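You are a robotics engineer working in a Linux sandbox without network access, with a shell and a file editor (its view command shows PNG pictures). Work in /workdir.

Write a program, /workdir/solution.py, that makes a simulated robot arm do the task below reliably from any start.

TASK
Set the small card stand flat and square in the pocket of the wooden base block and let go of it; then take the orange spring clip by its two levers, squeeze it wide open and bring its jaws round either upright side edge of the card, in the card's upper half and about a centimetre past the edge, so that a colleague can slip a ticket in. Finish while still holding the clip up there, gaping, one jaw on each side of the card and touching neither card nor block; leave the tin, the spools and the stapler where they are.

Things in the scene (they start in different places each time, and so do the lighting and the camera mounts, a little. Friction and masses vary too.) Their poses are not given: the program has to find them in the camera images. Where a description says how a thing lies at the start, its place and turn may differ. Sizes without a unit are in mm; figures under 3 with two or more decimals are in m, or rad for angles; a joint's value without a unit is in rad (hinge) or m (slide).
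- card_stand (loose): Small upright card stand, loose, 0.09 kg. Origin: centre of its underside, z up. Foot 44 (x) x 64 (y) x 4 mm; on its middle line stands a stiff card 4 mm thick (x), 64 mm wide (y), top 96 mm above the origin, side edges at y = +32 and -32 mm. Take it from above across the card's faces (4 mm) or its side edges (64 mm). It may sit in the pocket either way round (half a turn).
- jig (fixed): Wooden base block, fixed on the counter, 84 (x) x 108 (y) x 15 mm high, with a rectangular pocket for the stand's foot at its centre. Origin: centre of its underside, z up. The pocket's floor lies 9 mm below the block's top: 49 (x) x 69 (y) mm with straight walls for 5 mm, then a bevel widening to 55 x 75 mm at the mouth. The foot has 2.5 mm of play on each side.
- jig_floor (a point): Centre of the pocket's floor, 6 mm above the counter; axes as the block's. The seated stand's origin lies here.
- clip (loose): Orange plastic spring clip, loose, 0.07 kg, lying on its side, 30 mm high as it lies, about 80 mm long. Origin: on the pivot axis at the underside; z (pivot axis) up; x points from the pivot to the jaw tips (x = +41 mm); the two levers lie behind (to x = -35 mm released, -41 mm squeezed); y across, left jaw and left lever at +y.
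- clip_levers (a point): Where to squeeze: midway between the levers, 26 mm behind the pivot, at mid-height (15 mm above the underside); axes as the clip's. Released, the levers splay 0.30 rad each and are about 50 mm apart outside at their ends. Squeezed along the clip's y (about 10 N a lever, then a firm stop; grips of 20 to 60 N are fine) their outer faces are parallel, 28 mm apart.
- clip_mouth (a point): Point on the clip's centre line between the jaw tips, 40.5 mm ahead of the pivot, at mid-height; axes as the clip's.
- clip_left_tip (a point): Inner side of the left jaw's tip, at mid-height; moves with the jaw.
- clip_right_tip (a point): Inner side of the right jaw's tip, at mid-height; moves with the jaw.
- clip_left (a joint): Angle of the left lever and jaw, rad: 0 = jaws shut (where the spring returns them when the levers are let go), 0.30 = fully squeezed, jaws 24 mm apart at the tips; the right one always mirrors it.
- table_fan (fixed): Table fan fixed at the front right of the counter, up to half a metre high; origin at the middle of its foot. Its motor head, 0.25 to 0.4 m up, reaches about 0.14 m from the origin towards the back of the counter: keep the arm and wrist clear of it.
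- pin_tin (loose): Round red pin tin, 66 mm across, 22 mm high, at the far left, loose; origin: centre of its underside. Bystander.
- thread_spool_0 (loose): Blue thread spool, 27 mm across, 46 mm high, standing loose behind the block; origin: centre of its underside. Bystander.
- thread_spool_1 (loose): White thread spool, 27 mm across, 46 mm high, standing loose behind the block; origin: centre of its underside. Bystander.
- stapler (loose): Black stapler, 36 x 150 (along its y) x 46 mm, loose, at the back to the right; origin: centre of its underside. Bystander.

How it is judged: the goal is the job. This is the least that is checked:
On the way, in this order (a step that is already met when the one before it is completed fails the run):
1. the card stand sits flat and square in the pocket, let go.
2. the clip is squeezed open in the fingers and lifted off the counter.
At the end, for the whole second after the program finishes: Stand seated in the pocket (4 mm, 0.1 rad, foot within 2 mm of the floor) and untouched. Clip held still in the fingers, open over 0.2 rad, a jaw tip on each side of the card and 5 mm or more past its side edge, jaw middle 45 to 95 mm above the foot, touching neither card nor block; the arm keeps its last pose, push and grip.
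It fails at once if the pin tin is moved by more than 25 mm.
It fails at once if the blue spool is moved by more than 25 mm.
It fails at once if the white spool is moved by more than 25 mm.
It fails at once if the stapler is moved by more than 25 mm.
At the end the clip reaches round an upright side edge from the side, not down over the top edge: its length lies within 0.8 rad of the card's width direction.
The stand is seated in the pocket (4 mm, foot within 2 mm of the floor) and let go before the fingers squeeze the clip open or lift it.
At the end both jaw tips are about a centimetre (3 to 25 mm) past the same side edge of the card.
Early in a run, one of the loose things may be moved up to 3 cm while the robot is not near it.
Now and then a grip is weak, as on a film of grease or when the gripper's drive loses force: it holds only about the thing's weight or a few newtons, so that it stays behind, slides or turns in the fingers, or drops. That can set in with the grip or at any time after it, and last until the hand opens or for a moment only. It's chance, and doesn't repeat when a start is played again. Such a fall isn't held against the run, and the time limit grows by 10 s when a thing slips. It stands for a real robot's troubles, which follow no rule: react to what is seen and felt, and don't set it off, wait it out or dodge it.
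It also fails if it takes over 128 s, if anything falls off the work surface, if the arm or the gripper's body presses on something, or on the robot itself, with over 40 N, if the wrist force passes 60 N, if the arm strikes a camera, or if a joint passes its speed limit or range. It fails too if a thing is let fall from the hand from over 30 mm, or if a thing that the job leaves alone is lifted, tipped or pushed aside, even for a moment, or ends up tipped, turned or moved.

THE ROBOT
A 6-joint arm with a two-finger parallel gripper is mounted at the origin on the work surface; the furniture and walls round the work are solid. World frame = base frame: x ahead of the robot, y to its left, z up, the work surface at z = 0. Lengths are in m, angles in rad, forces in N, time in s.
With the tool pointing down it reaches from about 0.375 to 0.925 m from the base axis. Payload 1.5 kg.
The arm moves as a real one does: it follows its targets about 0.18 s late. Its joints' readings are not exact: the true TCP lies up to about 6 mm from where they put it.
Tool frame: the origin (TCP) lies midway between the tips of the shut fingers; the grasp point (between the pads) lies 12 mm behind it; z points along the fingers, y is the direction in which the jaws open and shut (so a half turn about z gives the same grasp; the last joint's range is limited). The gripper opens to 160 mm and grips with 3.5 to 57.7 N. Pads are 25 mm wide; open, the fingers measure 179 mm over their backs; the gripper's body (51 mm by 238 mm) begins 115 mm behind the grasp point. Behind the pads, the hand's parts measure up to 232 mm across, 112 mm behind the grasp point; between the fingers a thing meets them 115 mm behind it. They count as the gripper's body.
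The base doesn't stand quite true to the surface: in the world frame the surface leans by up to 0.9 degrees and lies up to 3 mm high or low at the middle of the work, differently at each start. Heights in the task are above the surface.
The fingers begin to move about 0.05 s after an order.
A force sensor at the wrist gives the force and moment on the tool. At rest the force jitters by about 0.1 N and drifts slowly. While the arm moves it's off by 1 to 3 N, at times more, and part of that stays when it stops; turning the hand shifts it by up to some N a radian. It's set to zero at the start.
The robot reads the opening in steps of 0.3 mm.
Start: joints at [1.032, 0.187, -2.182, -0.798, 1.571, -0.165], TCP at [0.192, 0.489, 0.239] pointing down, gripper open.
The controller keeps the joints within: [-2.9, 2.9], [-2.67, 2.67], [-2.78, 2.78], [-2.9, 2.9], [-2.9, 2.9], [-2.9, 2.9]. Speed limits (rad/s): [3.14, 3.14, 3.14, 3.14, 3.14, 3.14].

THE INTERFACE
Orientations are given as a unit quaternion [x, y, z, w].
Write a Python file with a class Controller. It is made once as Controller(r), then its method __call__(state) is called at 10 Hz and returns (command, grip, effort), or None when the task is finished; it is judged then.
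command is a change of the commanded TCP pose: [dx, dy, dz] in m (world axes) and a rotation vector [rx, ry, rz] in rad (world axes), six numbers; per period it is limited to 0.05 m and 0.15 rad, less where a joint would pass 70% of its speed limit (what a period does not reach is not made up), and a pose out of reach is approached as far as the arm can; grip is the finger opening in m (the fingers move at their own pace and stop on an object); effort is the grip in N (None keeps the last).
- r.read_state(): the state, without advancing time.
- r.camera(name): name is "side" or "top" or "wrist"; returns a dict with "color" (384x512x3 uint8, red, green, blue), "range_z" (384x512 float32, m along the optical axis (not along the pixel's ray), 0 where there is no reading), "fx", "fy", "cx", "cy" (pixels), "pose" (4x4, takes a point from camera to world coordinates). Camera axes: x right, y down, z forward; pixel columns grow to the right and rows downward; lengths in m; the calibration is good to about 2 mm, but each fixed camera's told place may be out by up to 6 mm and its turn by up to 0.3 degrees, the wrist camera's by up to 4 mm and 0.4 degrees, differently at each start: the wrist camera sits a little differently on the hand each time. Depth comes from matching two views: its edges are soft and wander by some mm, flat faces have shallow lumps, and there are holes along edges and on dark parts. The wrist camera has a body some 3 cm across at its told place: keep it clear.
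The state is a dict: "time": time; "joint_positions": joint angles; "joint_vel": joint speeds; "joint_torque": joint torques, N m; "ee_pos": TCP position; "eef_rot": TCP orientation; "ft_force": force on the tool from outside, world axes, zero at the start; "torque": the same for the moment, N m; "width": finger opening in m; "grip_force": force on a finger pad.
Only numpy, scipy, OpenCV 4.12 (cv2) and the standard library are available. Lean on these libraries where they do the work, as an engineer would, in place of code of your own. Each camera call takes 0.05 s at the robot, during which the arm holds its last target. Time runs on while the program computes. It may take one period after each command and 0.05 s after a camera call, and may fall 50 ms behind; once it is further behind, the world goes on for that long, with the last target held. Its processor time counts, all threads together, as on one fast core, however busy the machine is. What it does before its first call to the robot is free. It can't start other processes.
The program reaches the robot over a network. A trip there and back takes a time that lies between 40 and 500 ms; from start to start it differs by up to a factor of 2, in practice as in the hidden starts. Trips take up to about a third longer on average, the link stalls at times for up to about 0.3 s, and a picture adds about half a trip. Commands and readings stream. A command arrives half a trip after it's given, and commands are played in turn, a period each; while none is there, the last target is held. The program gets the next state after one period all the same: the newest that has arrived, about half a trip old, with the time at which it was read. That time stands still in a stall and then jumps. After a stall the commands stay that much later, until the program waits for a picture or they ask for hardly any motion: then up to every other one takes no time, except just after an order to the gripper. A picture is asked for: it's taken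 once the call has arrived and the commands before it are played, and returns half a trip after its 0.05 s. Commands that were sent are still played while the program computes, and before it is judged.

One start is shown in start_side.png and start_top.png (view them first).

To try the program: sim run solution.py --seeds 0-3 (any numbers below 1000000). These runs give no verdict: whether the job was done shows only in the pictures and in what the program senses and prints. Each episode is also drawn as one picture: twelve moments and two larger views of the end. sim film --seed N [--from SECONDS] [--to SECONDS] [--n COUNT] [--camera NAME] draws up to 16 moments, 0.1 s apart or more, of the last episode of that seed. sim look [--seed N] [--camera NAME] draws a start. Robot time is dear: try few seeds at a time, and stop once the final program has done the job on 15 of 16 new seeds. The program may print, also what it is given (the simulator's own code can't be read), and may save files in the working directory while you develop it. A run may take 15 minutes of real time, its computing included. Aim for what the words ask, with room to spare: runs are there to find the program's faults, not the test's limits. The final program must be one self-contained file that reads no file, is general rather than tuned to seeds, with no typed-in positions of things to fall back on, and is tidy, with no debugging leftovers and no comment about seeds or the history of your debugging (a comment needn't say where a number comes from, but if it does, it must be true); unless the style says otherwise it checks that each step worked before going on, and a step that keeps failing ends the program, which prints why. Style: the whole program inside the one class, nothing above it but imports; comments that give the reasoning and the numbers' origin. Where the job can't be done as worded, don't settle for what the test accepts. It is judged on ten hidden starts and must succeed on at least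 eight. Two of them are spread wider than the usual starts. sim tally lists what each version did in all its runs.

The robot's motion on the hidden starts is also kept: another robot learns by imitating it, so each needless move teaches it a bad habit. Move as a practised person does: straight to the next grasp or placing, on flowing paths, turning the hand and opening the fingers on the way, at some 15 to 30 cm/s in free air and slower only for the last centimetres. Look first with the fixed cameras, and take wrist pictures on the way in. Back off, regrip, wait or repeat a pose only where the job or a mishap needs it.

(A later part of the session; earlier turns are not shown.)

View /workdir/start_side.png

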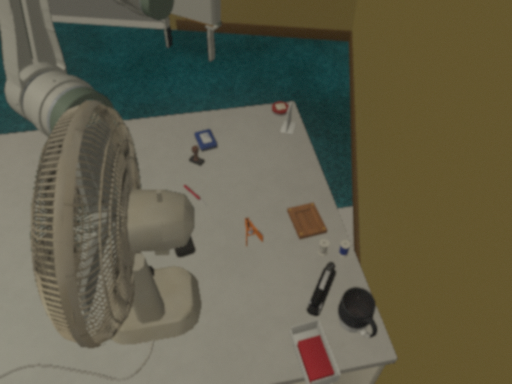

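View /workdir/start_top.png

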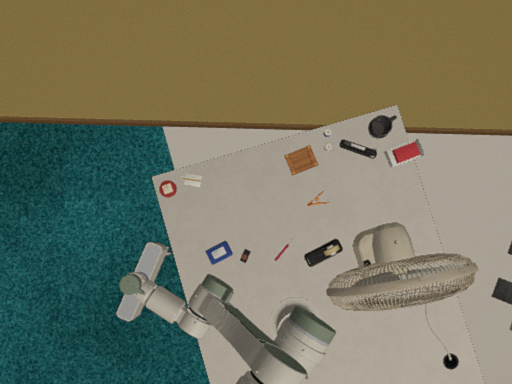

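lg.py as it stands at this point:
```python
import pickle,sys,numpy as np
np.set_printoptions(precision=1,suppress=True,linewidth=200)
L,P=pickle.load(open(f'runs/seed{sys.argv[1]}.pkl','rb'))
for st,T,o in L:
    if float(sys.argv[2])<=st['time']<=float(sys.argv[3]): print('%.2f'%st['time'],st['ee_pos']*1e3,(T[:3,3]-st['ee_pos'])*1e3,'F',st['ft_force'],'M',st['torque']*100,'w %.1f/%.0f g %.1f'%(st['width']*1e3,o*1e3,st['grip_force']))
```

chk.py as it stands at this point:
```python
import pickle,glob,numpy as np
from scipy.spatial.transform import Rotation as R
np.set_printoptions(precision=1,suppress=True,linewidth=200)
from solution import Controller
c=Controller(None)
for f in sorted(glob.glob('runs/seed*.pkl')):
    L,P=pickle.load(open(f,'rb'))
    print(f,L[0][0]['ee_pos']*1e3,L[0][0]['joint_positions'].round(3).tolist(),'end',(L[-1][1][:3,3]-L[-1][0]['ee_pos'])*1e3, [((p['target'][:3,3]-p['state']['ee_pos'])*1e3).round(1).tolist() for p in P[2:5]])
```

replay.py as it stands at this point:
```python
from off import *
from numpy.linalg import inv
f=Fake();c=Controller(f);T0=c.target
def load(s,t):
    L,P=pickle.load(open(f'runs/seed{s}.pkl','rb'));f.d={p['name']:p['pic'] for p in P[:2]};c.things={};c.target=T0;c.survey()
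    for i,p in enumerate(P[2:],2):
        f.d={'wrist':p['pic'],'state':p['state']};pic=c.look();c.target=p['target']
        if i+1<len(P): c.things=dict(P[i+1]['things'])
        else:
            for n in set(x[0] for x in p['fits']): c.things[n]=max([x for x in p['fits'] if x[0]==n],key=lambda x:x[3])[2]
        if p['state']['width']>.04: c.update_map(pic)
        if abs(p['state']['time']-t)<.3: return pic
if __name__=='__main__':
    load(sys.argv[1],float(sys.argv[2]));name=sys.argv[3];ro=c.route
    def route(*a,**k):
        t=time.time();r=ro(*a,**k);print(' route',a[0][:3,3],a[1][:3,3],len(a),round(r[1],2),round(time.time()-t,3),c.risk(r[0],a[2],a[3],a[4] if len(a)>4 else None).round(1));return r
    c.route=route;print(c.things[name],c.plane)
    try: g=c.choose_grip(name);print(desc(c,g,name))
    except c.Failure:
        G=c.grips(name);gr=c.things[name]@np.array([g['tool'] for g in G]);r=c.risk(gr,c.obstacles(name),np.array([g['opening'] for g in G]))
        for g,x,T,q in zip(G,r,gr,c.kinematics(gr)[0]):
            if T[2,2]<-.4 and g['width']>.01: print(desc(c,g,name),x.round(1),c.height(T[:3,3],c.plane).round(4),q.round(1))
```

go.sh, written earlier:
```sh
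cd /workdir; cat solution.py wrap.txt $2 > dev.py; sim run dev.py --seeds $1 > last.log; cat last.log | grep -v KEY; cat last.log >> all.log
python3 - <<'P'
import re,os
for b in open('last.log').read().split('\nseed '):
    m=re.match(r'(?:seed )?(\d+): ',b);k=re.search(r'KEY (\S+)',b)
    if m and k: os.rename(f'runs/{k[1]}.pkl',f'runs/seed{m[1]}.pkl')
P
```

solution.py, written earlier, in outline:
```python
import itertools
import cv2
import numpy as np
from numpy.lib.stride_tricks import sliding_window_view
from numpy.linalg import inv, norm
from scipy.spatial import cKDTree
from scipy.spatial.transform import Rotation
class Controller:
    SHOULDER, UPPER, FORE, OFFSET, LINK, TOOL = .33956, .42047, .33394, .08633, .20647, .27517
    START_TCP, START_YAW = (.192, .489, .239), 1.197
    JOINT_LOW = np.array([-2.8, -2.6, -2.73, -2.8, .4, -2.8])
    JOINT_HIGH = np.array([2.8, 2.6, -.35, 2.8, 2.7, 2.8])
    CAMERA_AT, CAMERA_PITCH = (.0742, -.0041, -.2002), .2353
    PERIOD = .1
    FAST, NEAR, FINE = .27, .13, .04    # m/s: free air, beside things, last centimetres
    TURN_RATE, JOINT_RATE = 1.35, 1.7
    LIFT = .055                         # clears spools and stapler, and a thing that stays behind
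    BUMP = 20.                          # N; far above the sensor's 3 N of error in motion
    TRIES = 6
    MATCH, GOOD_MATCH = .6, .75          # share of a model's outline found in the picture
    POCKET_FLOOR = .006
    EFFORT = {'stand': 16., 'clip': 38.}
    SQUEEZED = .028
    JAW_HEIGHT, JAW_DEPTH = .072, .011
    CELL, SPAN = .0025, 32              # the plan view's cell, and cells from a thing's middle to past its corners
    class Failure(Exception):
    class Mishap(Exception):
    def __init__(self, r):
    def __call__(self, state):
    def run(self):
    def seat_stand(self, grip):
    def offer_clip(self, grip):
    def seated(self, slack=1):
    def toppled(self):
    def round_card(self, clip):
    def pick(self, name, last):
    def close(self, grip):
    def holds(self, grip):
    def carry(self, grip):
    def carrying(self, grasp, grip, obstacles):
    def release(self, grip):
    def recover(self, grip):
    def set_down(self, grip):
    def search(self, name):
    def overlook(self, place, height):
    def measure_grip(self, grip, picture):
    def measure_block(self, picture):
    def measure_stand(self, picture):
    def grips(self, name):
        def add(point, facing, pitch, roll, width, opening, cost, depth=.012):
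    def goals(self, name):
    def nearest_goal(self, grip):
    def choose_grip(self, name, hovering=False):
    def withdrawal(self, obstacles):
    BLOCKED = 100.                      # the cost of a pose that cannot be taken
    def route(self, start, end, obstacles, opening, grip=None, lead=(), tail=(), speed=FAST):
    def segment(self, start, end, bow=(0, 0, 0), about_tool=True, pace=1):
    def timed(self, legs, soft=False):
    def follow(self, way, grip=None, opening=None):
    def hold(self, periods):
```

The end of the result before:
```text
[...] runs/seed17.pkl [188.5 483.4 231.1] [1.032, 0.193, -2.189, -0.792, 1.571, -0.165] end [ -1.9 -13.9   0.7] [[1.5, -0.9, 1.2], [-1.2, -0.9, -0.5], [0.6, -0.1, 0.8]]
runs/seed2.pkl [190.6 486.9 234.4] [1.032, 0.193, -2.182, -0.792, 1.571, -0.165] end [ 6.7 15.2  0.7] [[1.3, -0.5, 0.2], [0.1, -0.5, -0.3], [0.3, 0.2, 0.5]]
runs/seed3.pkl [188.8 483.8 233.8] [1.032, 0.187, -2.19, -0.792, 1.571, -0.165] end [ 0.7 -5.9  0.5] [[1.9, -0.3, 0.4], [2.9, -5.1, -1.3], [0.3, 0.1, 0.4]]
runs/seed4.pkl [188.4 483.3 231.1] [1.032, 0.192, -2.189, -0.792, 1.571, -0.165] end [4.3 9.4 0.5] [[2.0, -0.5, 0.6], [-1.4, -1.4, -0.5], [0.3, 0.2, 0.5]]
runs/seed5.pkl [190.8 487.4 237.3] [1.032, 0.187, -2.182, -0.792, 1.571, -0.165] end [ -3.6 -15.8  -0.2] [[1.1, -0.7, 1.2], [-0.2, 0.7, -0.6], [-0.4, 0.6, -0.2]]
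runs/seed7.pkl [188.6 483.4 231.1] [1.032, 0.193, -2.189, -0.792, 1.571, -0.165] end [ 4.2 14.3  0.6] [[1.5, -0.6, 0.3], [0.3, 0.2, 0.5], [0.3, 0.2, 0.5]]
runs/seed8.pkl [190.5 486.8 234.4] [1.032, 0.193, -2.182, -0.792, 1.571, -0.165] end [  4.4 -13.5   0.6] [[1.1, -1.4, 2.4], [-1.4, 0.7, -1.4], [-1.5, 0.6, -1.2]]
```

```bash
cd /workdir && cat > stop1.txt <<'E'

B2 = Controller
class Controller(B2):
    def update_map(s, *a, **k):
        s.stop = 6
        return B2.update_map(s, *a, **k)
    def follow(s, *a, **k):
        if hasattr(s, 'stop'):
            yield from s.hold(6)
            raise s.Failure('dev stop')
        yield from B2.follow(s, *a, **k)
E
bash go.sh 101 stop1.txt; python3 lg.py 101 0 9
```

```text
seed 101: ran (6.62 s, 0.29 s of it while the program computed)
  peaks (forces smoothed over 0.04 s; joint_speed as a share of its limit): {'wrist_N': 1.21, 'joint_speed': 0.22}
  printed:
      grip stand at [0.508 0.28  0.001] w4 lean 1 az 157 n=19 cpu 0.14
      4.1 fit stand q=0.99 d=[-2.   5.4 -1.6] rot=[ 0.4  0.2 -0.3]
      grip stand at [0.511 0.277 0.004] w4 lean 1 az 166 n=10 cpu 0.14
    Stopped: dev stop
      seat [4.600e+00 3.119e+02 1.000e-01] 0.135
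seed 101 drawn, picture: /workdir/pics/film_49_101.png
1 run
0.00 [191.  487.3 237.3] [3.4 0.2 1. ] F [0. 0. 0.] M [-0.7  0.8  0.5] w 159.9/160 g 0.0
1.57 [191.  487.4 237.3] [10.3 -4.5 -1. ] F [-0.2 -0.1 -0.1] M [-0.1  1.2 -0.5] w 159.9/160 g 0.0
1.68 [191.  487.3 237.3] [ 24.3 -13.7  -5. ] F [-0.1  0.2 -0.1] M [-0.3  0.2 -0.3] w 159.9/160 g 0.0
1.78 [191.  487.3 237.3] [ 42.8 -26.1 -10.4] F [-0.1 -0.1 -0. ] M [-0.5  0.8  0.3] w 159.9/160 g 0.0
1.88 [191.  487.4 237.4] [ 63.7 -40.  -16.4] F [-0.   0.1  0. ] M [-0.7  0.7  0.2] w 159.9/160 g 0.0
1.98 [191.  487.3 237.3] [ 84.6 -53.8 -22.4] F [ 0.1  0.1 -0.2] M [ 0.5 -0.3  0.2] w 159.9/160 g 0.0
2.08 [190.9 487.3 237.3] [105.5 -67.7 -28.4] F [-0.2  0.2  0.1] M [1.9 2.3 0.4] w 159.9/160 g 0.0
2.18 [193.2 487.3 237.9] [124.2 -81.6 -35. ] F [-0.9  0.8  0.7] M [5.2 3.3 1.3] w 159.9/160 g 0.0
2.28 [198.9 484.3 237.1] [139.3 -92.4 -40.2] F [-2.2  0.6 -0.3] M [ 5.8 10.7  1.3] w 159.9/160 g 0.0
2.38 [209.1 477.6 234.3] [150.  -99.6 -43.5] F [-1.7  0.   0.4] M [4.4 7.5 0.8] w 159.9/160 g 0.0
2.48 [226.5 466.2 229.3] [ 153.6 -102.1  -44.4] F [-1.   0.5 -0.9] M [ 2.3  5.6 -0.1] w 159.9/46 g 0.0
2.58 [245.8 453.5 223.7] [ 155.1 -103.2  -44.9] F [ 0.5 -0.1  0.8] M [-0.   0.6  3. ] w 159.9/46 g 0.0
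2.68 [266.4 439.9 217.7] [ 155.4 -103.5  -44.9] F [0.5 0.7 0.7] M [-0.1 -0.2  1.7] w 159.9/46 g 0.0
2.77 [285.5 427.3 212.3] [ 157.2 -104.7  -45.5] F [0.8 1.5 0.1] M [-1.2  0.3  0.9] w 159.9/46 g 0.0
2.88 [308.2 412.3 205.8] [ 155.4 -103.7  -45. ] F [ 0.2 -0.7  0.1] M [-0.4  0.8  0.5] w 159.9/46 g 0.0
2.98 [329.1 398.5 199.8] [ 153.  -102.1  -44.4] F [-0.8  0.5  0.9] M [0.1 0.3 1.6] w 159.9/46 g 0.0
3.07 [346.4 386.8 194.7] [149.6 -99.8 -43.3] F [-0.3 -0.4  0.4] M [ 0.3 -0.2  2. ] w 154.4/46 g 0.0
3.18 [370.  370.  186.8] [133.1 -87.6 -37.4] F [-1.4 -1.  -0.6] M [-2.1  1.7  2.3] w 133.0/46 g 0.0
3.28 [391.  356.3 180.9] [114.3 -75.4 -32.2] F [-0.7 -0.3  0.6] M [-0.5 -0.4  2.1] w 112.9/46 g 0.0
3.38 [411.9 342.5 174.8] [ 93.5 -61.6 -26.1] F [ 0.3 -1.3 -0.7] M [0.  1.3 0.8] w 92.6/46 g 0.0
4.33 [504.7 281.1 148.5] [ 0.7 -0.2  0.3] F [-0.5  0.6  0.1] M [0.3 1.1 1.2] w 45.9/46 g 0.0
4.43 [504.8 281.  148.4] [ 0.5 -0.1  0.3] F [-0.5  0.2 -0.1] M [-1.6  0.5  1.1] w 45.9/46 g 0.0
4.53 [504.9 280.8 148.3] [0.5 0.1 0.4] F [-0.7  0.1  0.2] M [-1.   1.6  1. ] w 45.9/46 g 0.0
4.63 [505.  280.7 148.3] [0.4 0.2 0.5] F [-0.4  0.1  0. ] M [0.3 1.9 1. ] w 45.9/46 g 0.0
4.72 [505.  280.7 148.2] [0.4 0.2 0.5] F [-0.5  0.3 -0. ] M [-0.5  1.1  2.2] w 45.9/46 g 0.0
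4.83 [505.1 280.6 148.2] [0.3 0.3 0.5] F [-0.3  0.1  0.1] M [-0.5  0.6  1. ] w 45.9/46 g 0.0
```

```bash
cd /workdir && cat show.py; python3 show.py 101:4.1; sim film --seed 101 --from 3.5 --to 5.9 --n 12 --camera wrist | tail -1
```

```text
from off import *
f=Fake();c=Controller(f);ims=[]
for a in sys.argv[1:]:
  s,*ts=a.split(':')
  L,P=pickle.load(open(f'runs/seed{s}.pkl','rb'))
  for p in P:
    if p['name']!='wrist' or (ts and min(abs(p['state']['time']-float(t)) for t in ts)>.25): continue
    k=1.3
    im=cv2.convertScaleAbs(p['pic']['color'][...,::-1].copy(),alpha=1.4);im=cv2.resize(im,None,fx=k,fy=k)
    for n,g,T,q in p['fits']: draw(c,im,p['pic'],n,T,(0,255,0) if q>.5 else (255,0,255),k=k)
    cv2.putText(im,'%s %.1f'%(s,p['state']['time']),(5,20),0,.6,(255,255,0));ims.append(im)
ims+=[ims[0]*0]*(-len(ims)%3)
cv2.imwrite('pics/m.png',np.vstack([np.hstack(ims[i:i+3]) for i in range(0,len(ims),3)]))
picture: /workdir/pics/part_3_101.png
```

View /workdir/pics/m.png

View /workdir/pics/part_3_101.png

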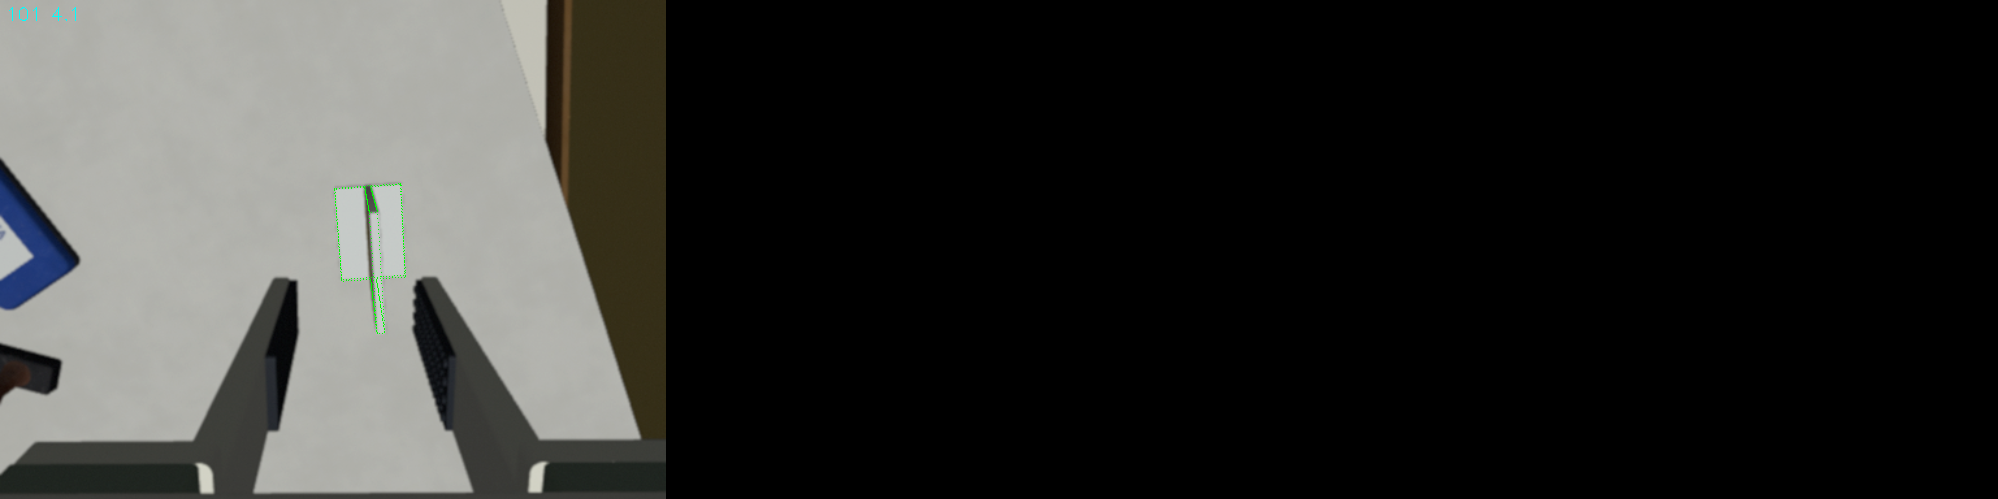

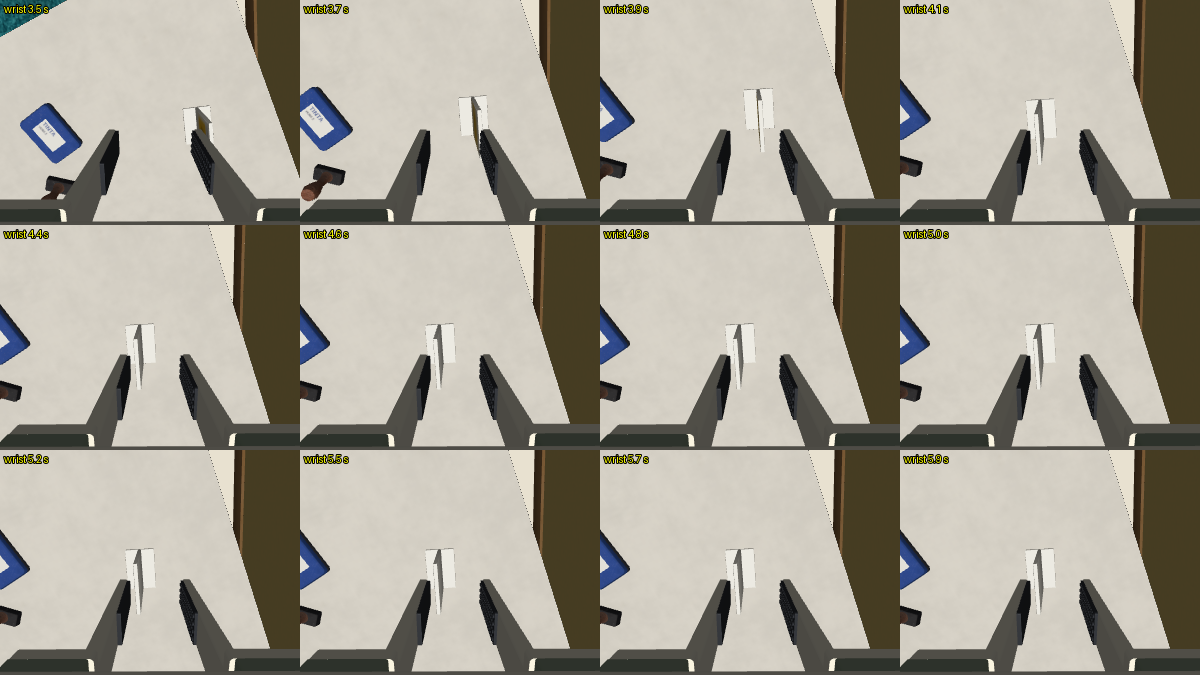

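```bash
cd /workdir && cat > chk.py <<'E'
import pickle,glob,numpy as np
from numpy.linalg import inv
np.set_printoptions(precision=1,suppress=True,linewidth=200)
from solution import Controller
c=Controller(None)
for f in sorted(glob.glob('runs/seed10?.pkl')):
    L,P=pickle.load(open(f,'rb'))
    print(f, 'first',round(L[1][0]['time'],2), P[2]['pic'].keys() if '101' in f else '')
    for p in P[2:]:
        T=p['pic']['pose']@inv(c.mount)
        print('  %.2f'%p['state']['time'],'tgt-pic',(p['target'][:3,3]-T[:3,3])*1e3,'tgt-state',(p['target'][:3,3]-p['state']['ee_pos'])*1e3,'ang %.1f'%np.degrees(c.angle(T,p['target'])),[(n,round(q,2)) for n,g,T,q in p['fits']])
E
python3 chk.py; sim --help | head -30
```

```text
runs/seed100.pkl first 1.48 
  5.73 tgt-pic [ 8.4 -9.8  2.6] tgt-state [ 1.7 -1.   1.5] ang 0.5 [('stand', np.float64(0.89))]
  11.07 tgt-pic [ 0.3  3.8 -3.9] tgt-state [0.2 1.3 0.2] ang 0.1 [('stand', np.float64(0.93)), ('block', np.float64(1.0))]
  13.12 tgt-pic [0.3 0.4 0.4] tgt-state [0.3 0.3 0.5] ang 0.0 [('block', np.float64(1.0)), ('stand', np.float64(1.0))]
runs/seed101.pkl first 1.57 dict_keys(['color', 'range_z', 'fx', 'fy', 'cx', 'cy', 'pose'])
  4.14 tgt-pic [ 9.5 -4.7 -1. ] tgt-state [ 1.1 -0.2  0.3] ang 0.8 [('stand', np.float64(0.99))]
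runs/seed102.pkl first 1.52 
  4.11 tgt-pic [ 9.2 -6.4 -0.6] tgt-state [ 2.5 -1.2  0.5] ang 1.4 [('stand', np.float64(0.98))]
  7.16 tgt-pic [0.6 0.4 5.9] tgt-state [0.5 0.3 0.8] ang 0.1 []
  8.17 tgt-pic [0.3 0.4 0.5] tgt-state [0.2 0.4 0.5] ang 0.0 [('stand', np.float64(1.0))]
  9.87 tgt-pic [-4.6 -1.1  5.5] tgt-state [ 0.4 -0.1  1.2] ang 0.4 [('stand', np.float64(0.96))]
  14.47 tgt-pic [ 4.3 -1.8 -2.5] tgt-state [ 0.8 -0.3  0.1] ang 1.2 [('stand', np.float64(0.74)), ('stand', np.float64(0.74)), ('stand', np.float64(0.73)), ('stand', np.float64(0.76)), ('stand', np.float64(0.76)), ('stand', np.float64(0.75)), ('stand', np.float64(0.74)), ('stand', np.float64(0.75)), ('block', np.float64(1.0))]
  16.77 tgt-pic [0.3 0.3 0.5] tgt-state [0.3 0.3 0.5] ang 0.0 [('block', np.float64(1.0)), ('stand', np.float64(0.9))]
  19.45 tgt-pic [ 2.4 -8.7 -0.9] tgt-state [ 0.4 -1.1  0.3] ang 1.7 [('clip', np.float64(0.94))]
  24.91 tgt-pic [-0.7  5.5 -1.3] tgt-state [-0.5  1.9 -1.2] ang 3.5 [('open clip', np.float64(0.91)), ('block', 0.0), ('block', 0.0), ('block', 0.0), ('block', 0.0), ('block', 0.0), ('stand', np.float64(1.0))]
  26.81 tgt-pic [0.6 0.5 0.6] tgt-state [0.3 0.5 0.5] ang 0.0 [('open clip', np.float64(0.94)), ('block', np.float64(1.0)), ('stand', np.float64(0.71))]
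runs/seed103.pkl first 1.55 
  5.64 tgt-pic [  8.4 -10.4   2.4] tgt-state [ 1.7 -1.1  1.7] ang 3.1 [('stand', np.float64(0.81))]
  10.33 tgt-pic [-2.9  3.7 -5.6] tgt-state [-0.3  0.9 -0.1] ang 0.6 [('stand', np.float64(0.89)), ('block', np.float64(1.0))]
  12.53 tgt-pic [0.1 0.3 0.4] tgt-state [0.1 0.3 0.4] ang 0.0 [('block', np.float64(1.0)), ('stand', np.float64(0.65)), ('stand', np.float64(0.65)), ('stand', np.float64(0.54)), ('stand', np.float64(0.66))]
  16.86 tgt-pic [3.  5.2 1.4] tgt-state [0.3 0.8 1. ] ang 3.9 [('clip', np.float64(0.96))]
  22.77 tgt-pic [-5.1 -5.5  1.1] tgt-state [-2.9 -2.6 -0.4] ang 2.0 [('open clip', np.float64(0.91)), ('block', np.float64(1.0)), ('stand', np.float64(0.89))]
  24.57 tgt-pic [ 0.3 -0.1  0.5] tgt-state [ 0.2 -0.   0.4] ang 0.0 [('open clip', np.float64(0.87)), ('block', np.float64(1.0)), ('stand', np.float64(1.0))]
runs/seed104.pkl first 1.5 
  5.33 tgt-pic [ 7.3 -9.1  0.1] tgt-state [ 1.1 -0.7  0.6] ang 2.3 [('stand', np.float64(0.97))]
  9.76 tgt-pic [-1.7  3.8 -5.7] tgt-state [-0.1  1.1 -0.2] ang 0.6 [('stand', np.float64(1.0)), ('block', np.float64(1.0))]
  11.99 tgt-pic [0.2 0.1 0.4] tgt-state [0.1 0.2 0.4] ang 0.0 [('block', np.float64(1.0)), ('stand', np.float64(0.99))]
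  15.34 tgt-pic [5.5 7.5 2.4] tgt-state [1.4 1.9 1.8] ang 3.6 [('clip', np.float64(0.94))]
  19.67 tgt-pic [-3.8 -3.8 -0.5] tgt-state [-0.9 -0.3 -1. ] ang 3.7 [('open clip', np.float64(0.93)), ('block', np.float64(1.0)), ('stand', np.float64(0.96))]
  21.60 tgt-pic [ 0.  -0.1  0.4] tgt-state [0.3 0.2 0.5] ang 0.0 [('open clip', np.float64(0.92)), ('block', np.float64(1.0)), ('stand', np.float64(1.0))]
runs/seed105.pkl first 1.47 
  3.66 tgt-pic [11.  -2.  -0.3] tgt-state [1.7 0.1 0.7] ang 1.0 [('stand', np.float64(1.0))]
  8.20 tgt-pic [ 0.5 -2.3 -4. ] tgt-state [ 0.3 -0.5  0.1] ang 0.3 [('stand', np.float64(0.79)), ('block', np.float64(1.0))]
  10.40 tgt-pic [0.3 0.3 0.4] tgt-state [0.3 0.3 0.5] ang 0.0 [('block', np.float64(1.0)), ('stand', np.float64(0.99))]
runs/seed106.pkl first 1.48 
  5.12 tgt-pic [ 6.3 -9.9 -0.6] tgt-state [ 1.  -1.2  0.4] ang 0.5 [('stand', np.float64(1.0))]
  7.83 tgt-pic [ 1.7  0.1 11.9] tgt-state [-0.3  0.6  0.4] ang 0.2 []
  9.33 tgt-pic [0.1 0.5 0.4] tgt-state [0.3 0.3 0.5] ang 0.0 [('stand', np.float64(1.0))]
  11.07 tgt-pic [0.5 0.5 5.2] tgt-state [0.5 0.3 0.9] ang 2.3 [('stand', np.float64(0.99))]
  15.18 tgt-pic [ 4.5  0.8 -2.8] tgt-state [1.7 0.4 0.5] ang 1.1 [('stand', np.float64(1.0)), ('block', np.float64(1.0))]
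  17.29 tgt-pic [0.2 0.3 0.4] tgt-state [0.3 0.3 0.5] ang 0.0 [('block', np.float64(1.0)), ('stand', np.float64(1.0))]
  20.39 tgt-pic [-7.5  7.8 -3.5] tgt-state [-1.2  0.4 -1.4] ang 1.9 [('clip', np.float64(0.97))]
  25.54 tgt-pic [ 8.9 -2.5  1.8] tgt-state [2.3 0.2 1. ] ang 3.6 [('open clip', np.float64(0.98)), ('block', np.float64(1.0)), ('stand', np.float64(1.0))]
  27.25 tgt-pic [ 0.2 -0.1  0.4] tgt-state [0.3 0.  0.5] ang 0.0 [('open clip', np.float64(0.98)), ('block', np.float64(1.0)), ('stand', np.float64(1.0))]
runs/seed107.pkl first 1.32 
  3.33 tgt-pic [10.3 -4.5 -1.3] tgt-state [1.5 0.1 1.5] ang 2.6 [('stand', np.float64(0.98))]
  8.14 tgt-pic [ 2.6 -2.8 -2.7] tgt-state [ 1.  -0.8  0.5] ang 0.1 [('stand', np.float64(0.9)), ('block', np.float64(1.0))]
  10.28 tgt-pic [0.3 0.3 0.5] tgt-state [0.2 0.2 0.4] ang 0.0 [('block', np.float64(1.0)), ('stand', np.float64(0.95))]
  12.97 tgt-pic [ -0.6 -10.4  -0.3] tgt-state [ 0.4 -1.9  0.8] ang 3.7 [('clip', np.float64(0.75)), ('clip', np.float64(0.74)), ('clip', np.float64(0.74)), ('clip', np.float64(0.27))]
  17.54 tgt-pic [5.3 6.4 0.9] tgt-state [0.9 1.4 0.1] ang 3.8 [('open clip', np.float64(0.8)), ('block', np.float64(1.0)), ('stand', np.float64(1.0))]
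  19.14 tgt-pic [0.2 0.6 0.4] tgt-state [0.2 0.5 0.5] ang 0.0 [('open clip', np.float64(0.84)), ('block', np.float64(1.0)), ('stand', np.float64(1.0))]
usage: sim [-h] {run,look,film,tally} ...

positional arguments:
  {run,look,film,tally}

options:
  -h, --help            show this help message and exit
```

```bash
cd /workdir && cat > mp.py <<'E'
from replay import *
ims=[]
for a in sys.argv[1:]:
    s,t=a.split(':');load(s,float(t));L,P=pickle.load(open(f'runs/seed{s}.pkl','rb'));top=P[0]['pic'];k=4
    im=cv2.resize(top['color'][...,::-1].copy(),None,fx=k,fy=k)
    for n,T in c.things.items(): draw(c,im,top,n,T,k=k)
    for u,v in c.project(top,c.low[c.low[:,2]<.03])[0]: cv2.circle(im,(int(u*k),int(v*k)),1,(255,0,255))
    ims.append(im[460:1040,580:1600])
    w=[cv2.resize(p['pic']['color'][...,::-1],(340,255)) for p in P[2:5]];ims.append(np.hstack(w))
cv2.imwrite('pics/m.png',np.hstack([np.vstack(ims[i:i+2]) for i in range(0,len(ims),2)]))
E
OMP_NUM_THREADS=1 python3 mp.py 100:13.1 105:10.4
```

View /workdir/pics/m.png

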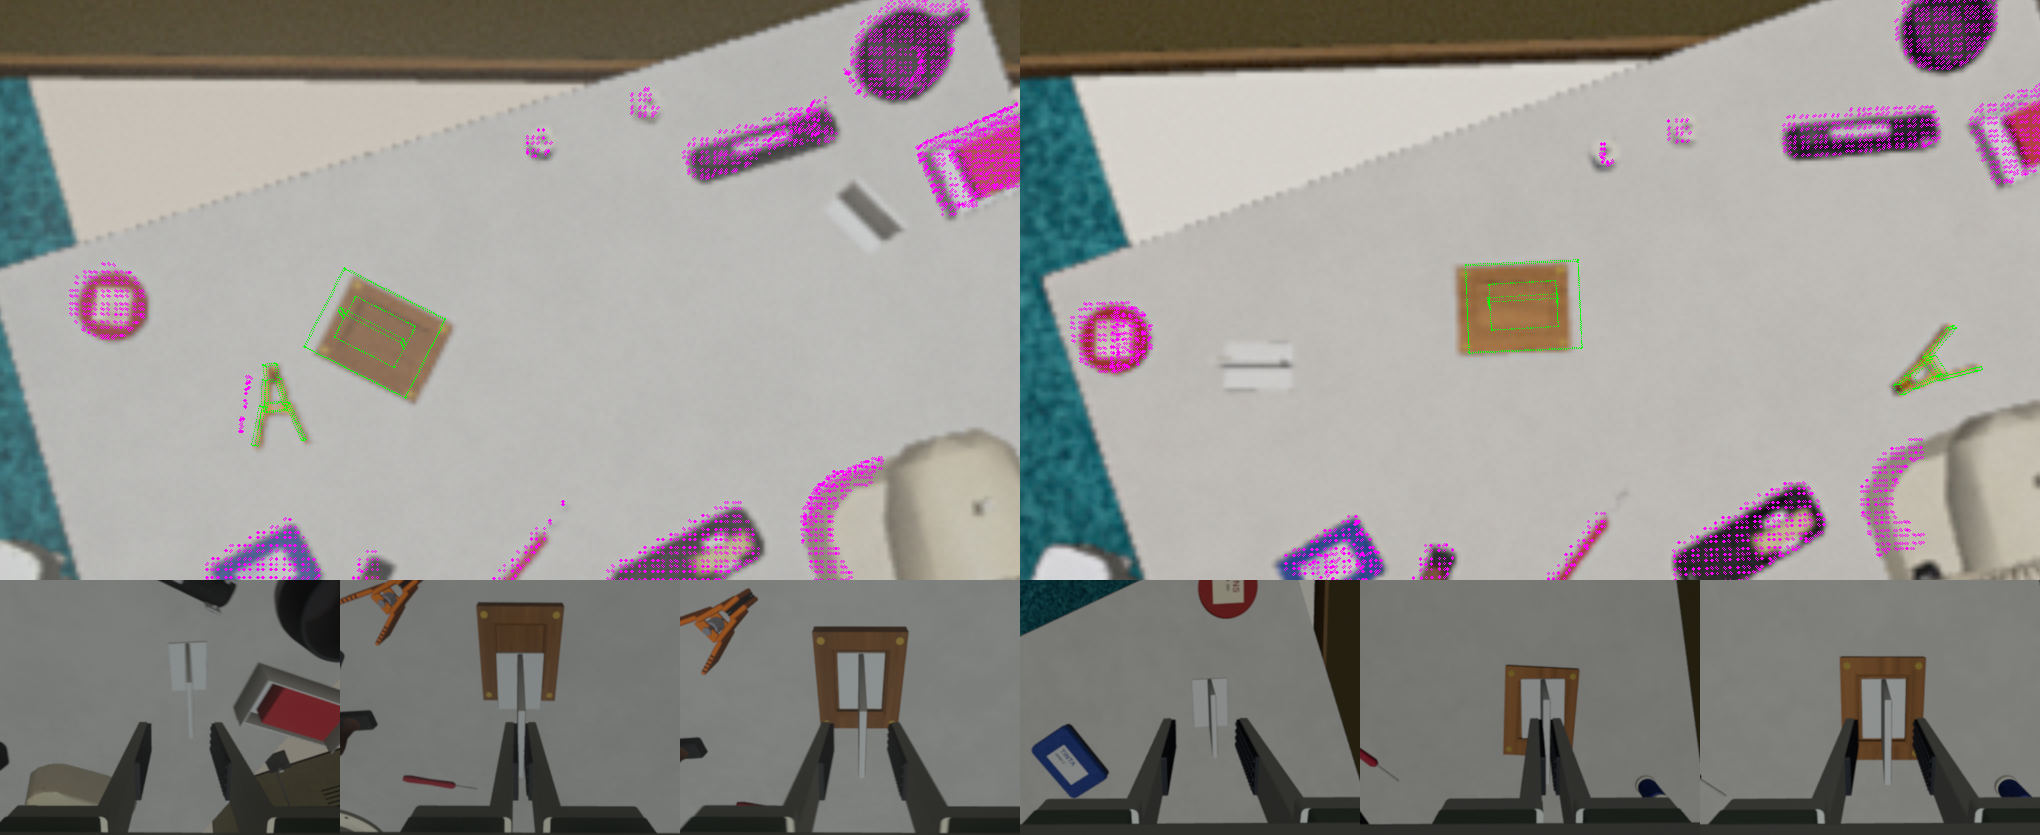

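```bash
cd /workdir && export OMP_NUM_THREADS=1; python3 - <<'E'
import pickle,glob,os
for s in range(100,108):
    L,P=pickle.load(open(f'runs/seed{s}.pkl','rb'));pickle.dump({p['name']:p['pic'] for p in P[:2]},open(f'fix/{s}.pkl','wb'))
E
ls fix; python3 off.py | cut -c1-230; python3 replay.py 105 10.4 clip | cut -c1-250 | tail -70
```

```text
000.pkl
001.pkl
006.pkl
008.pkl
009.pkl
010.pkl
011.pkl
012.pkl
013.pkl
014.pkl
015.pkl
016.pkl
017.pkl
018.pkl
019.pkl
020.pkl
021.pkl
022.pkl
023.pkl
024.pkl
025.pkl
026.pkl
027.pkl
100.pkl
101.pkl
102.pkl
103.pkl
104.pkl
105.pkl
106.pkl
107.pkl
000 0.28s b[0.5  0.03 2.68] c[ 0.65 -0.03 -1.31] s[0.51 0.3  0.13] 8874 16713 | 0.17s w4 lean  1 az  -77 roll -0.00 n=19 r 0.0 0.0 0.0 | 0.20s w28 lean  1 az  -77 roll -0.00 n=26 r 0.0 0.0 0.0
001 0.26s b[0.41 0.12 0.46] c[ 0.54 -0.22  2.09] s[0.56 0.31 2.55] 8975 17634 | 0.19s w4 lean  1 az    0 roll -0.01 n=20 r 0.0 0.0 0.0 | 0.25s w28 lean 32 az  100 roll -0.21 n=23 r 0.0 0.0 0.0
006 0.27s b[0.53 0.06 3.01] c[0.52 0.28 0.39] s[ 0.57 -0.15  2.95] 8535 16137 | 0.19s w4 lean 10 az   76 roll -0.01 n=32 r 0.0 0.0 0.0 | 0.21s w28 lean  0 az  -10 roll -0.00 n=17 r 0.0 0.0 0.0
008 0.25s b[0.5  0.16 0.33] c[0.37 0.42 1.31] s[ 0.52 -0.27  2.03] 8576 16748 | 0.18s w4 lean 40 az   26 roll -0.00 n=35 r 0.0 0.0 0.0 | 0.18s w28 lean 10 az   74 roll -0.00 n=28 r 0.0 0.0 0.0
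009 0.26s b[0.49 0.03 0.33] c[ 0.37  0.43 -2.62] s[ 0.62 -0.2   0.72] 8165 19226 | 0.17s w4 lean 20 az  -47 roll 0.01 n=35 r 0.0 0.0 0.0 | 0.18s w28 lean 31 az   30 roll 0.00 n=24 r 0.0 0.0 0.0
010 0.25s b[0.47 0.05 2.81] c[ 0.48 -0.21  0.65] s[0.44 0.27 1.11] 8526 16899 | 0.17s w4 lean  1 az  -38 roll -0.00 n=17 r 0.0 0.0 0.0 | 0.17s w28 lean 40 az   37 roll -0.01 n=28 r 0.0 0.0 0.0
011 0.27s b[0.53 0.   2.68] c[ 0.46  0.21 -1.96] s[ 0.59 -0.14  0.59] 8296 19377 | 0.19s w4 lean 10 az  124 roll -0.00 n=32 r 0.0 0.0 0.0 | 0.20s w28 lean  0 az  133 roll -0.01 n=17 r 0.0 0.0 0.0
012 0.26s b[0.51 0.11 2.81] c[ 0.52 -0.18  0.  ] s[0.53 0.34 2.68] 8232 16022 | 0.17s w4 lean  1 az  153 roll 0.01 n=19 r 0.0 0.0 0.0 | 0.18s w28 lean 39 az    0 roll 0.01 n=19 r 0.0 0.0 0.0
013 0.27s b[0.6  0.09 2.88] c[ 0.46 -0.24  3.01] s[0.56 0.24 0.85] 8605 18942 | 0.19s w4 lean  1 az  -37 roll 0.00 n=21 r 0.0 0.0 0.0 | 0.47s w28 lean 40 az   -8 roll -0.00 n=22 r 0.0 1.1 0.0
014 0.28s b[ 0.47 -0.01  0.33] c[0.42 0.41 1.18] s[ 0.64 -0.19  1.77] 8871 15965 | 0.16s w4 lean 20 az   12 roll 0.01 n=35 r 0.0 0.0 0.0 | 0.17s w28 lean  1 az  135 roll 0.01 n=23 r 0.0 0.0 0.0
015 0.28s b[0.48 0.03 2.68] c[ 0.46  0.34 -0.13] s[ 0.48 -0.22  0.85] 7871 17241 | 0.18s w4 lean 40 az  -42 roll -0.01 n=34 r 0.1 0.2 0.0 | 0.20s w28 lean  1 az  -93 roll -0.01 n=20 r 0.0 0.0 0.0
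016 0.25s b[0.55 0.03 3.01] c[ 0.62 -0.13 -3.01] s[0.53 0.24 0.07] 8770 17237 | 0.18s w4 lean  0 az   93 roll -0.00 n=20 r 0.0 0.0 0.0 | 0.21s w28 lean  0 az   93 roll 0.01 n=18 r 0.0 0.0 0.0
017 0.33s b[ 0.5  -0.03  3.01] c[0.52 0.22 0.79] s[ 0.44 -0.13  1.11] 8731 14536 | 0.14s w4 lean 40 az  -27 roll -0.01 n=30 r 0.0 0.3 0.0 | 0.17s w28 lean  1 az -105 roll -0.01 n=17 r 0.0 0.0 0.0
018 0.26s b[0.57 0.01 2.68] c[ 0.59  0.18 -1.96] s[ 0.66 -0.19  0.85] 8806 15145 | 0.17s w4 lean 10 az  -45 roll -0.01 n=35 r 0.0 0.0 0.0 | 0.20s w28 lean 30 az   68 roll 0.01 n=17 r 0.0 0.0 0.0
019 0.26s b[0.51 0.03 2.68] c[0.48 0.44 2.23] s[ 0.6  -0.13  1.18] 8391 16844 | 0.16s w4 lean 10 az  161 roll -0.01 n=32 r 0.1 0.0 0.0 | 0.19s w28 lean  1 az -137 roll 0.01 n=23 r 0.0 0.0 0.0
020 0.24s b[0.43 0.12 0.07] c[0.53 0.24 1.57] s[ 0.57 -0.16  2.29] 8692 16279 | 0.15s w4 lean 10 az   46 roll 0.02 n=32 r 0.0 0.0 0.0 | 0.20s w28 lean 21 az   91 roll 0.01 n=14 r 0.0 0.0 0.0
021 0.42s b[0.55 0.09 2.68] c[0.55 0.33 0.26] s[ 0.55 -0.12  2.68] 7841 17071 | 0.29s w4 lean 11 az   61 roll -0.01 n=30 r 0.0 0.0 0.0 | 0.32s w28 lean  1 az   19 roll 0.00 n=18 r 0.0 0.0 0.0
022 0.40s b[0.53 0.09 0.13] c[ 0.58  0.34 -0.65] s[ 0.57 -0.04  1.9 ] 9081 16338 | 0.28s w4 lean  0 az   14 roll -0.00 n=29 r 0.0 0.0 0.0 | 0.30s w28 lean 30 az  142 roll -0.01 n=19 r 0.0 0.0 0.0
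023 0.42s b[0.54 0.15 2.75] c[ 0.46 -0.22  0.92] s[0.49 0.42 0.46] 8616 16635 | 0.27s w4 lean  0 az  128 roll 0.00 n=16 r 0.0 0.0 0.0 | 0.28s w28 lean 40 az   53 roll 0.01 n=23 r 0.0 0.0 0.0
024 0.28s b[ 0.44 -0.01  0.07] c[ 0.46 -0.2  -2.09] s[0.47 0.4  0.92] 8909 17267 | 0.16s w4 lean 20 az  145 roll -0.02 n=18 r 0.0 0.0 0.0 | 0.23s w28 lean 29 az   60 roll -0.00 n=14 r 0.0 1.4 0.0
025 0.24s b[ 0.6  -0.08  3.01] c[ 0.42 -0.19 -2.23] s[0.53 0.17 0.65] 8738 17118 | 0.17s w4 lean  1 az   18 roll 0.01 n=22 r 0.0 0.0 0.0 | 0.22s w28 lean 31 az   52 roll 0.01 n=15 r 0.2 0.0 0.0
026 0.26s b[ 0.46 -0.03  0.2 ] c[ 0.43  0.32 -0.26] s[ 0.59 -0.06  1.11] 8129 17780 | 0.16s w4 lean 20 az  153 roll 0.00 n=29 r 0.0 0.0 0.0 | 0.16s w28 lean 10 az  164 roll 0.00 n=22 r 0.0 0.0 0.0
027 0.25s b[0.44 0.05 3.01] c[ 0.58 -0.24  2.49] s[0.38 0.43 1.37] 8294 16493 | 0.14s w4 lean 10 az  171 roll -0.01 n=15 r 0.0 0.0 0.0 | 0.29s w28 lean 30 az  -39 roll -0.01 n=22 r 0.0 1.7 0.0
100 0.24s b[0.48 0.18 2.68] c[0.42 0.28 0.13] s[ 0.6  -0.28  2.29] 7857 16937 | 0.19s w4 lean 21 az   40 roll -0.01 n=37 r 0.0 0.2 0.0 | 0.17s w28 lean 11 az    8 roll 0.00 n=16 r 0.1 0.0 0.0
101 0.23s b[ 0.55 -0.03  0.13] c[ 0.46 -0.24 -2.62] s[0.51 0.28 3.08] 9268 15380 | 0.16s w4 lean  1 az  157 roll 0.02 n=19 r 0.0 0.0 0.0 | 0.20s w28 lean 39 az   31 roll 0.01 n=19 r 0.0 0.1 0.0
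102 0.23s b[0.63 0.07 2.95] c[ 0.62 -0.2  -2.49] s[0.5  0.19 1.77] 8307 18453 | 0.14s w4 lean 10 az    9 roll -0.01 n=21 r 0.0 0.0 0.0 | 0.24s w28 lean 10 az   36 roll -0.00 n=18 r 0.0 0.0 0.0
103 0.23s b[ 0.43 -0.01  0.33] c[0.55 0.26 2.36] s[ 0.59 -0.24  0.92] 8719 17932 | 0.15s w64 lean 30 az   53 roll -0.00 n=35 r 0.0 0.0 0.0 | 0.23s w28 lean 30 az  -46 roll -0.01 n=26 r 0.0 0.0 0.0
104 0.21s b[0.48 0.06 2.81] c[ 0.6   0.24 -3.01] s[ 0.56 -0.15  0.2 ] 8661 17566 | 0.17s w4 lean 10 az   98 roll 0.01 n=32 r 0.0 0.0 0.0 | 0.18s w28 lean 31 az    7 roll -0.01 n=24 r 0.0 0.0 0.0
105 0.25s b[0.51 0.13 0.07] c[ 0.44 -0.27  2.09] s[0.46 0.38 3.08] 7775 18421 | 0.17s w4 lean  0 az    7 roll -0.01 n=16 r 0.0 0.0 0.0 | 0.68s w28 lean 42 az  -46 roll -0.20 n=25 r 2.8 14.0 13.1
106 0.25s b[ 0.65 -0.02  3.08] c[0.44 0.29 0.65] s[ 0.52 -0.08  2.29] 9030 16356 | 0.17s w4 lean  9 az   42 roll 0.00 n=29 r 0.0 0.0 0.0 | 0.15s w28 lean  9 az   38 roll 0.00 n=23 r 0.0 0.0 0.0
107 0.24s b[ 0.57 -0.01  0.26] c[ 0.5  -0.26 -2.75] s[0.43 0.35 0.59] 8623 16788 | 0.15s w4 lean  0 az   66 roll -0.01 n=15 r 0.0 0.0 0.0 | 0.19s w28 lean 50 az   23 roll 0.01 n=21 r 0.0 0.2 0.0
w28 lean 51 az  -50 roll -0.20 119.1 0.0207 [-0.8  1.  -1.3  0.2  1.7 -2.8]
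w28 lean 50 az  120 roll 0.01 429.1 0.0164 [-0.6  1.6 -2.2 -3.   1.2  0.3]
w28 lean 51 az  129 roll -0.19 660.8 0.0206 [-0.6  1.7 -2.2 -3.1  1.4  0.4]
w28 lean 51 az  110 roll 0.20 304.8 0.0206 [-0.5  1.6 -2.2 -2.9  1.   0.3]
w28 lean 40 az  -60 roll -0.01 141.7 0.015 [-0.8  0.8 -1.6 -0.2  1.7 -3. ]
w28 lean 41 az  -73 roll 0.19 277.5 0.0191 [-0.9  0.8 -1.7 -0.2  1.8 -3.1]
w28 lean 42 az  -46 roll -0.20 8.5 0.0192 [-0.8  0.9 -1.5 -0.1  1.6 -2.8]
w28 lean 40 az  120 roll 0.01 380.7 0.0149 [-0.6  1.5 -2.3 -2.9  1.3  0.4]
w28 lean 41 az  133 roll -0.19 581.8 0.0191 [-0.7  1.5 -2.3 -3.   1.5  0.4]
w28 lean 41 az  106 roll 0.20 164.4 0.0191 [-0.5  1.4 -2.3 -2.7  1.1  0.3]
w28 lean 30 az  -59 roll -0.01 532.8 0.0132 [-0.8  0.8 -1.8 -0.5  1.7 -2.9]
w28 lean 32 az  -78 roll 0.19 523.3 0.0174 [-0.9  0.7 -1.9 -0.5  1.8 -3.1]
w28 lean 32 az  -41 roll -0.20 349.2 0.0174 [-0.7  0.8 -1.7 -0.4  1.6 -2.8]
w28 lean 30 az  119 roll 0.01 422.9 0.0131 [-0.6  1.3 -2.4 -2.6  1.4  0.4]
w28 lean 32 az  139 roll -0.19 523.5 0.0173 [-0.7  1.4 -2.4 -2.8  1.6  0.4]
w28 lean 32 az  100 roll 0.20 202.2 0.0173 [-0.5  1.2 -2.4 -2.4  1.2  0.4]
w28 lean 20 az  -59 roll -0.01 584.0 0.0112 [-0.8  0.7 -2.  -0.8  1.7 -2.9]
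w28 lean 23 az  -88 roll 0.19 660.8 0.0154 [-0.9  0.7 -2.1 -0.9  1.8 -3. ]
w28 lean 23 az  -31 roll -0.20 632.8 0.0154 [-0.7  0.7 -1.9 -0.7  1.5 -2.7]
w28 lean 20 az  119 roll 0.01 511.7 0.0112 [-0.7  1.1 -2.4 -2.3  1.4  0.4]
w28 lean 23 az  148 roll -0.19 583.7 0.0154 [-0.8  1.2 -2.4 -2.4  1.7  0.3]
w28 lean 23 az   90 roll 0.20 274.4 0.0154 [-0.6  1.  -2.4 -2.1  1.2  0.4]
w28 lean 10 az  -58 roll -0.01 572.6 0.0091 [-0.8  0.7 -2.1 -1.2  1.6 -2.9]
w28 lean 15 az -107 roll 0.19 535.0 0.0133 [-0.8  0.8 -2.2 -1.3  1.8 -3. ]
w28 lean 16 az  -11 roll -0.20 617.9 0.0133 [-0.7  0.7 -2.1 -1.   1.4 -2.7]
w28 lean 10 az  118 roll 0.01 573.4 0.0091 [-0.7  0.9 -2.4 -1.9  1.5  0.3]
w28 lean 15 az  168 roll -0.19 559.9 0.0133 [-0.8  1.  -2.4 -2.1  1.7  0.3]
w28 lean 15 az   70 roll 0.20 452.9 0.0133 [-0.6  0.9 -2.3 -1.7  1.3  0.4]
w28 lean  0 az    7 roll -0.01 479.4 0.0069 [-0.7  0.8 -2.3 -1.5  1.6 -2.8]
w28 lean 11 az -149 roll 0.19 528.8 0.0111 [-0.8  0.9 -2.3 -1.7  1.8 -2.9]
w28 lean 12 az   29 roll -0.20 598.1 0.0112 [-0.6  0.8 -2.2 -1.3  1.4 -2.7]
w28 lean  0 az    7 roll 0.01 479.4 0.0069 [-0.7  0.8 -2.3 -1.5  1.6  0.3]
w28 lean 11 az -149 roll -0.19 528.8 0.0111 [-0.8  0.9 -2.3 -1.7  1.8  0.2]
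w28 lean 12 az   29 roll 0.20 598.1 0.0112 [-0.6  0.8 -2.2 -1.3  1.4  0.4]
w28 lean 10 az  118 roll -0.01 573.4 0.0091 [-0.7  0.9 -2.4 -1.9  1.5 -2.8]
w28 lean 15 az  168 roll 0.19 559.9 0.0133 [-0.8  1.  -2.4 -2.1  1.7 -2.9]
w28 lean 15 az   70 roll -0.20 452.9 0.0133 [-0.6  0.9 -2.3 -1.7  1.3 -2.7]
w28 lean 10 az  -58 roll 0.01 572.6 0.0091 [-0.8  0.7 -2.1 -1.2  1.6  0.3]
w28 lean 15 az -107 roll -0.19 535.0 0.0133 [-0.8  0.8 -2.2 -1.3  1.8  0.2]
w28 lean 16 az  -11 roll 0.20 617.9 0.0133 [-0.7  0.7 -2.1 -1.   1.4  0.4]
w28 lean 20 az  119 roll -0.01 511.7 0.0112 [-0.7  1.1 -2.4 -2.3  1.4 -2.8]
w28 lean 23 az  148 roll 0.19 583.7 0.0154 [-0.8  1.2 -2.4 -2.4  1.7 -2.8]
w28 lean 23 az   90 roll -0.20 274.4 0.0154 [-0.6  1.  -2.4 -2.1  1.2 -2.7]
w28 lean 20 az  -59 roll 0.01 584.0 0.0112 [-0.8  0.7 -2.  -0.8  1.7  0.3]
w28 lean 23 az  -88 roll -0.19 660.8 0.0154 [-0.9  0.7 -2.1 -0.9  1.8  0.1]
w28 lean 23 az  -31 roll 0.20 632.8 0.0154 [-0.7  0.7 -1.9 -0.7  1.5  0.4]
w28 lean 30 az  119 roll -0.01 422.9 0.0131 [-0.6  1.3 -2.4 -2.6  1.4 -2.8]
w28 lean 32 az  139 roll 0.19 523.5 0.0173 [-0.7  1.4 -2.4 -2.8  1.6 -2.8]
w28 lean 32 az  100 roll -0.20 202.2 0.0173 [-0.5  1.2 -2.4 -2.4  1.2 -2.8]
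w28 lean 30 az  -59 roll 0.01 532.8 0.0132 [-0.8  0.8 -1.8 -0.5  1.7  0.2]
w28 lean 32 az  -78 roll -0.19 523.3 0.0174 [-0.9  0.7 -1.9 -0.5  1.8  0.1]
w28 lean 32 az  -41 roll 0.20 349.2 0.0174 [-0.7  0.8 -1.7 -0.4  1.6  0.4]
w28 lean 40 az  120 roll -0.01 380.7 0.0149 [-0.6  1.5 -2.3 -2.9  1.3 -2.8]
w28 lean 41 az  133 roll 0.19 581.8 0.0191 [-0.7  1.5 -2.3 -3.   1.5 -2.7]
w28 lean 41 az  106 roll -0.20 164.4 0.0191 [-0.5  1.4 -2.3 -2.7  1.1 -2.8]
w28 lean 40 az  -60 roll 0.01 141.7 0.015 [-0.8  0.8 -1.6 -0.2  1.7  0.2]
w28 lean 41 az  -73 roll -0.19 277.5 0.0191 [-0.9  0.8 -1.7 -0.2  1.8  0. ]
w28 lean 42 az  -46 roll 0.20 8.5 0.0192 [-0.8  0.9 -1.5 -0.1  1.6  0.4]
w28 lean 50 az  120 roll -0.01 429.1 0.0164 [-0.6  1.6 -2.2 -3.   1.2 -2.8]
w28 lean 51 az  129 roll 0.19 660.8 0.0206 [-0.6  1.7 -2.2 -3.1  1.4 -2.7]
w28 lean 51 az  110 roll -0.20 304.8 0.0206 [-0.5  1.6 -2.2 -2.9  1.  -2.9]
w28 lean 50 az  -60 roll 0.01 148.3 0.0165 [-0.8  0.9 -1.4  0.1  1.7  0.2]
w28 lean 51 az  -69 roll -0.19 227.9 0.0207 [-0.9  0.9 -1.4  0.1  1.8 -0. ]
w28 lean 51 az  -50 roll 0.20 119.1 0.0207 [-0.8  1.  -1.3  0.2  1.7  0.3]
w28 lean 60 az  120 roll -0.01 828.8 0.0177 [-0.5  1.7 -2.  -3.2  1.1 -2.9]
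w28 lean 60 az  126 roll 0.19 965.8 0.0218 [-0.6  1.8 -2.  -3.2  1.3 -2.7]
w28 lean 61 az  113 roll -0.20 637.8 0.0218 [-0.5  1.7 -2.  -3.1  1.  -3. ]
w28 lean 60 az  -60 roll 0.01 193.4 0.0178 [-0.8  1.1 -1.1  0.4  1.8  0.1]
w28 lean 61 az  -66 roll -0.19 281.7 0.0219 [-0.9  1.1 -1.2  0.4  1.8 -0.1]
w28 lean 61 az  -53 roll 0.20 138.8 0.0219 [-0.8  1.1 -1.1  0.5  1.7  0.3]
```

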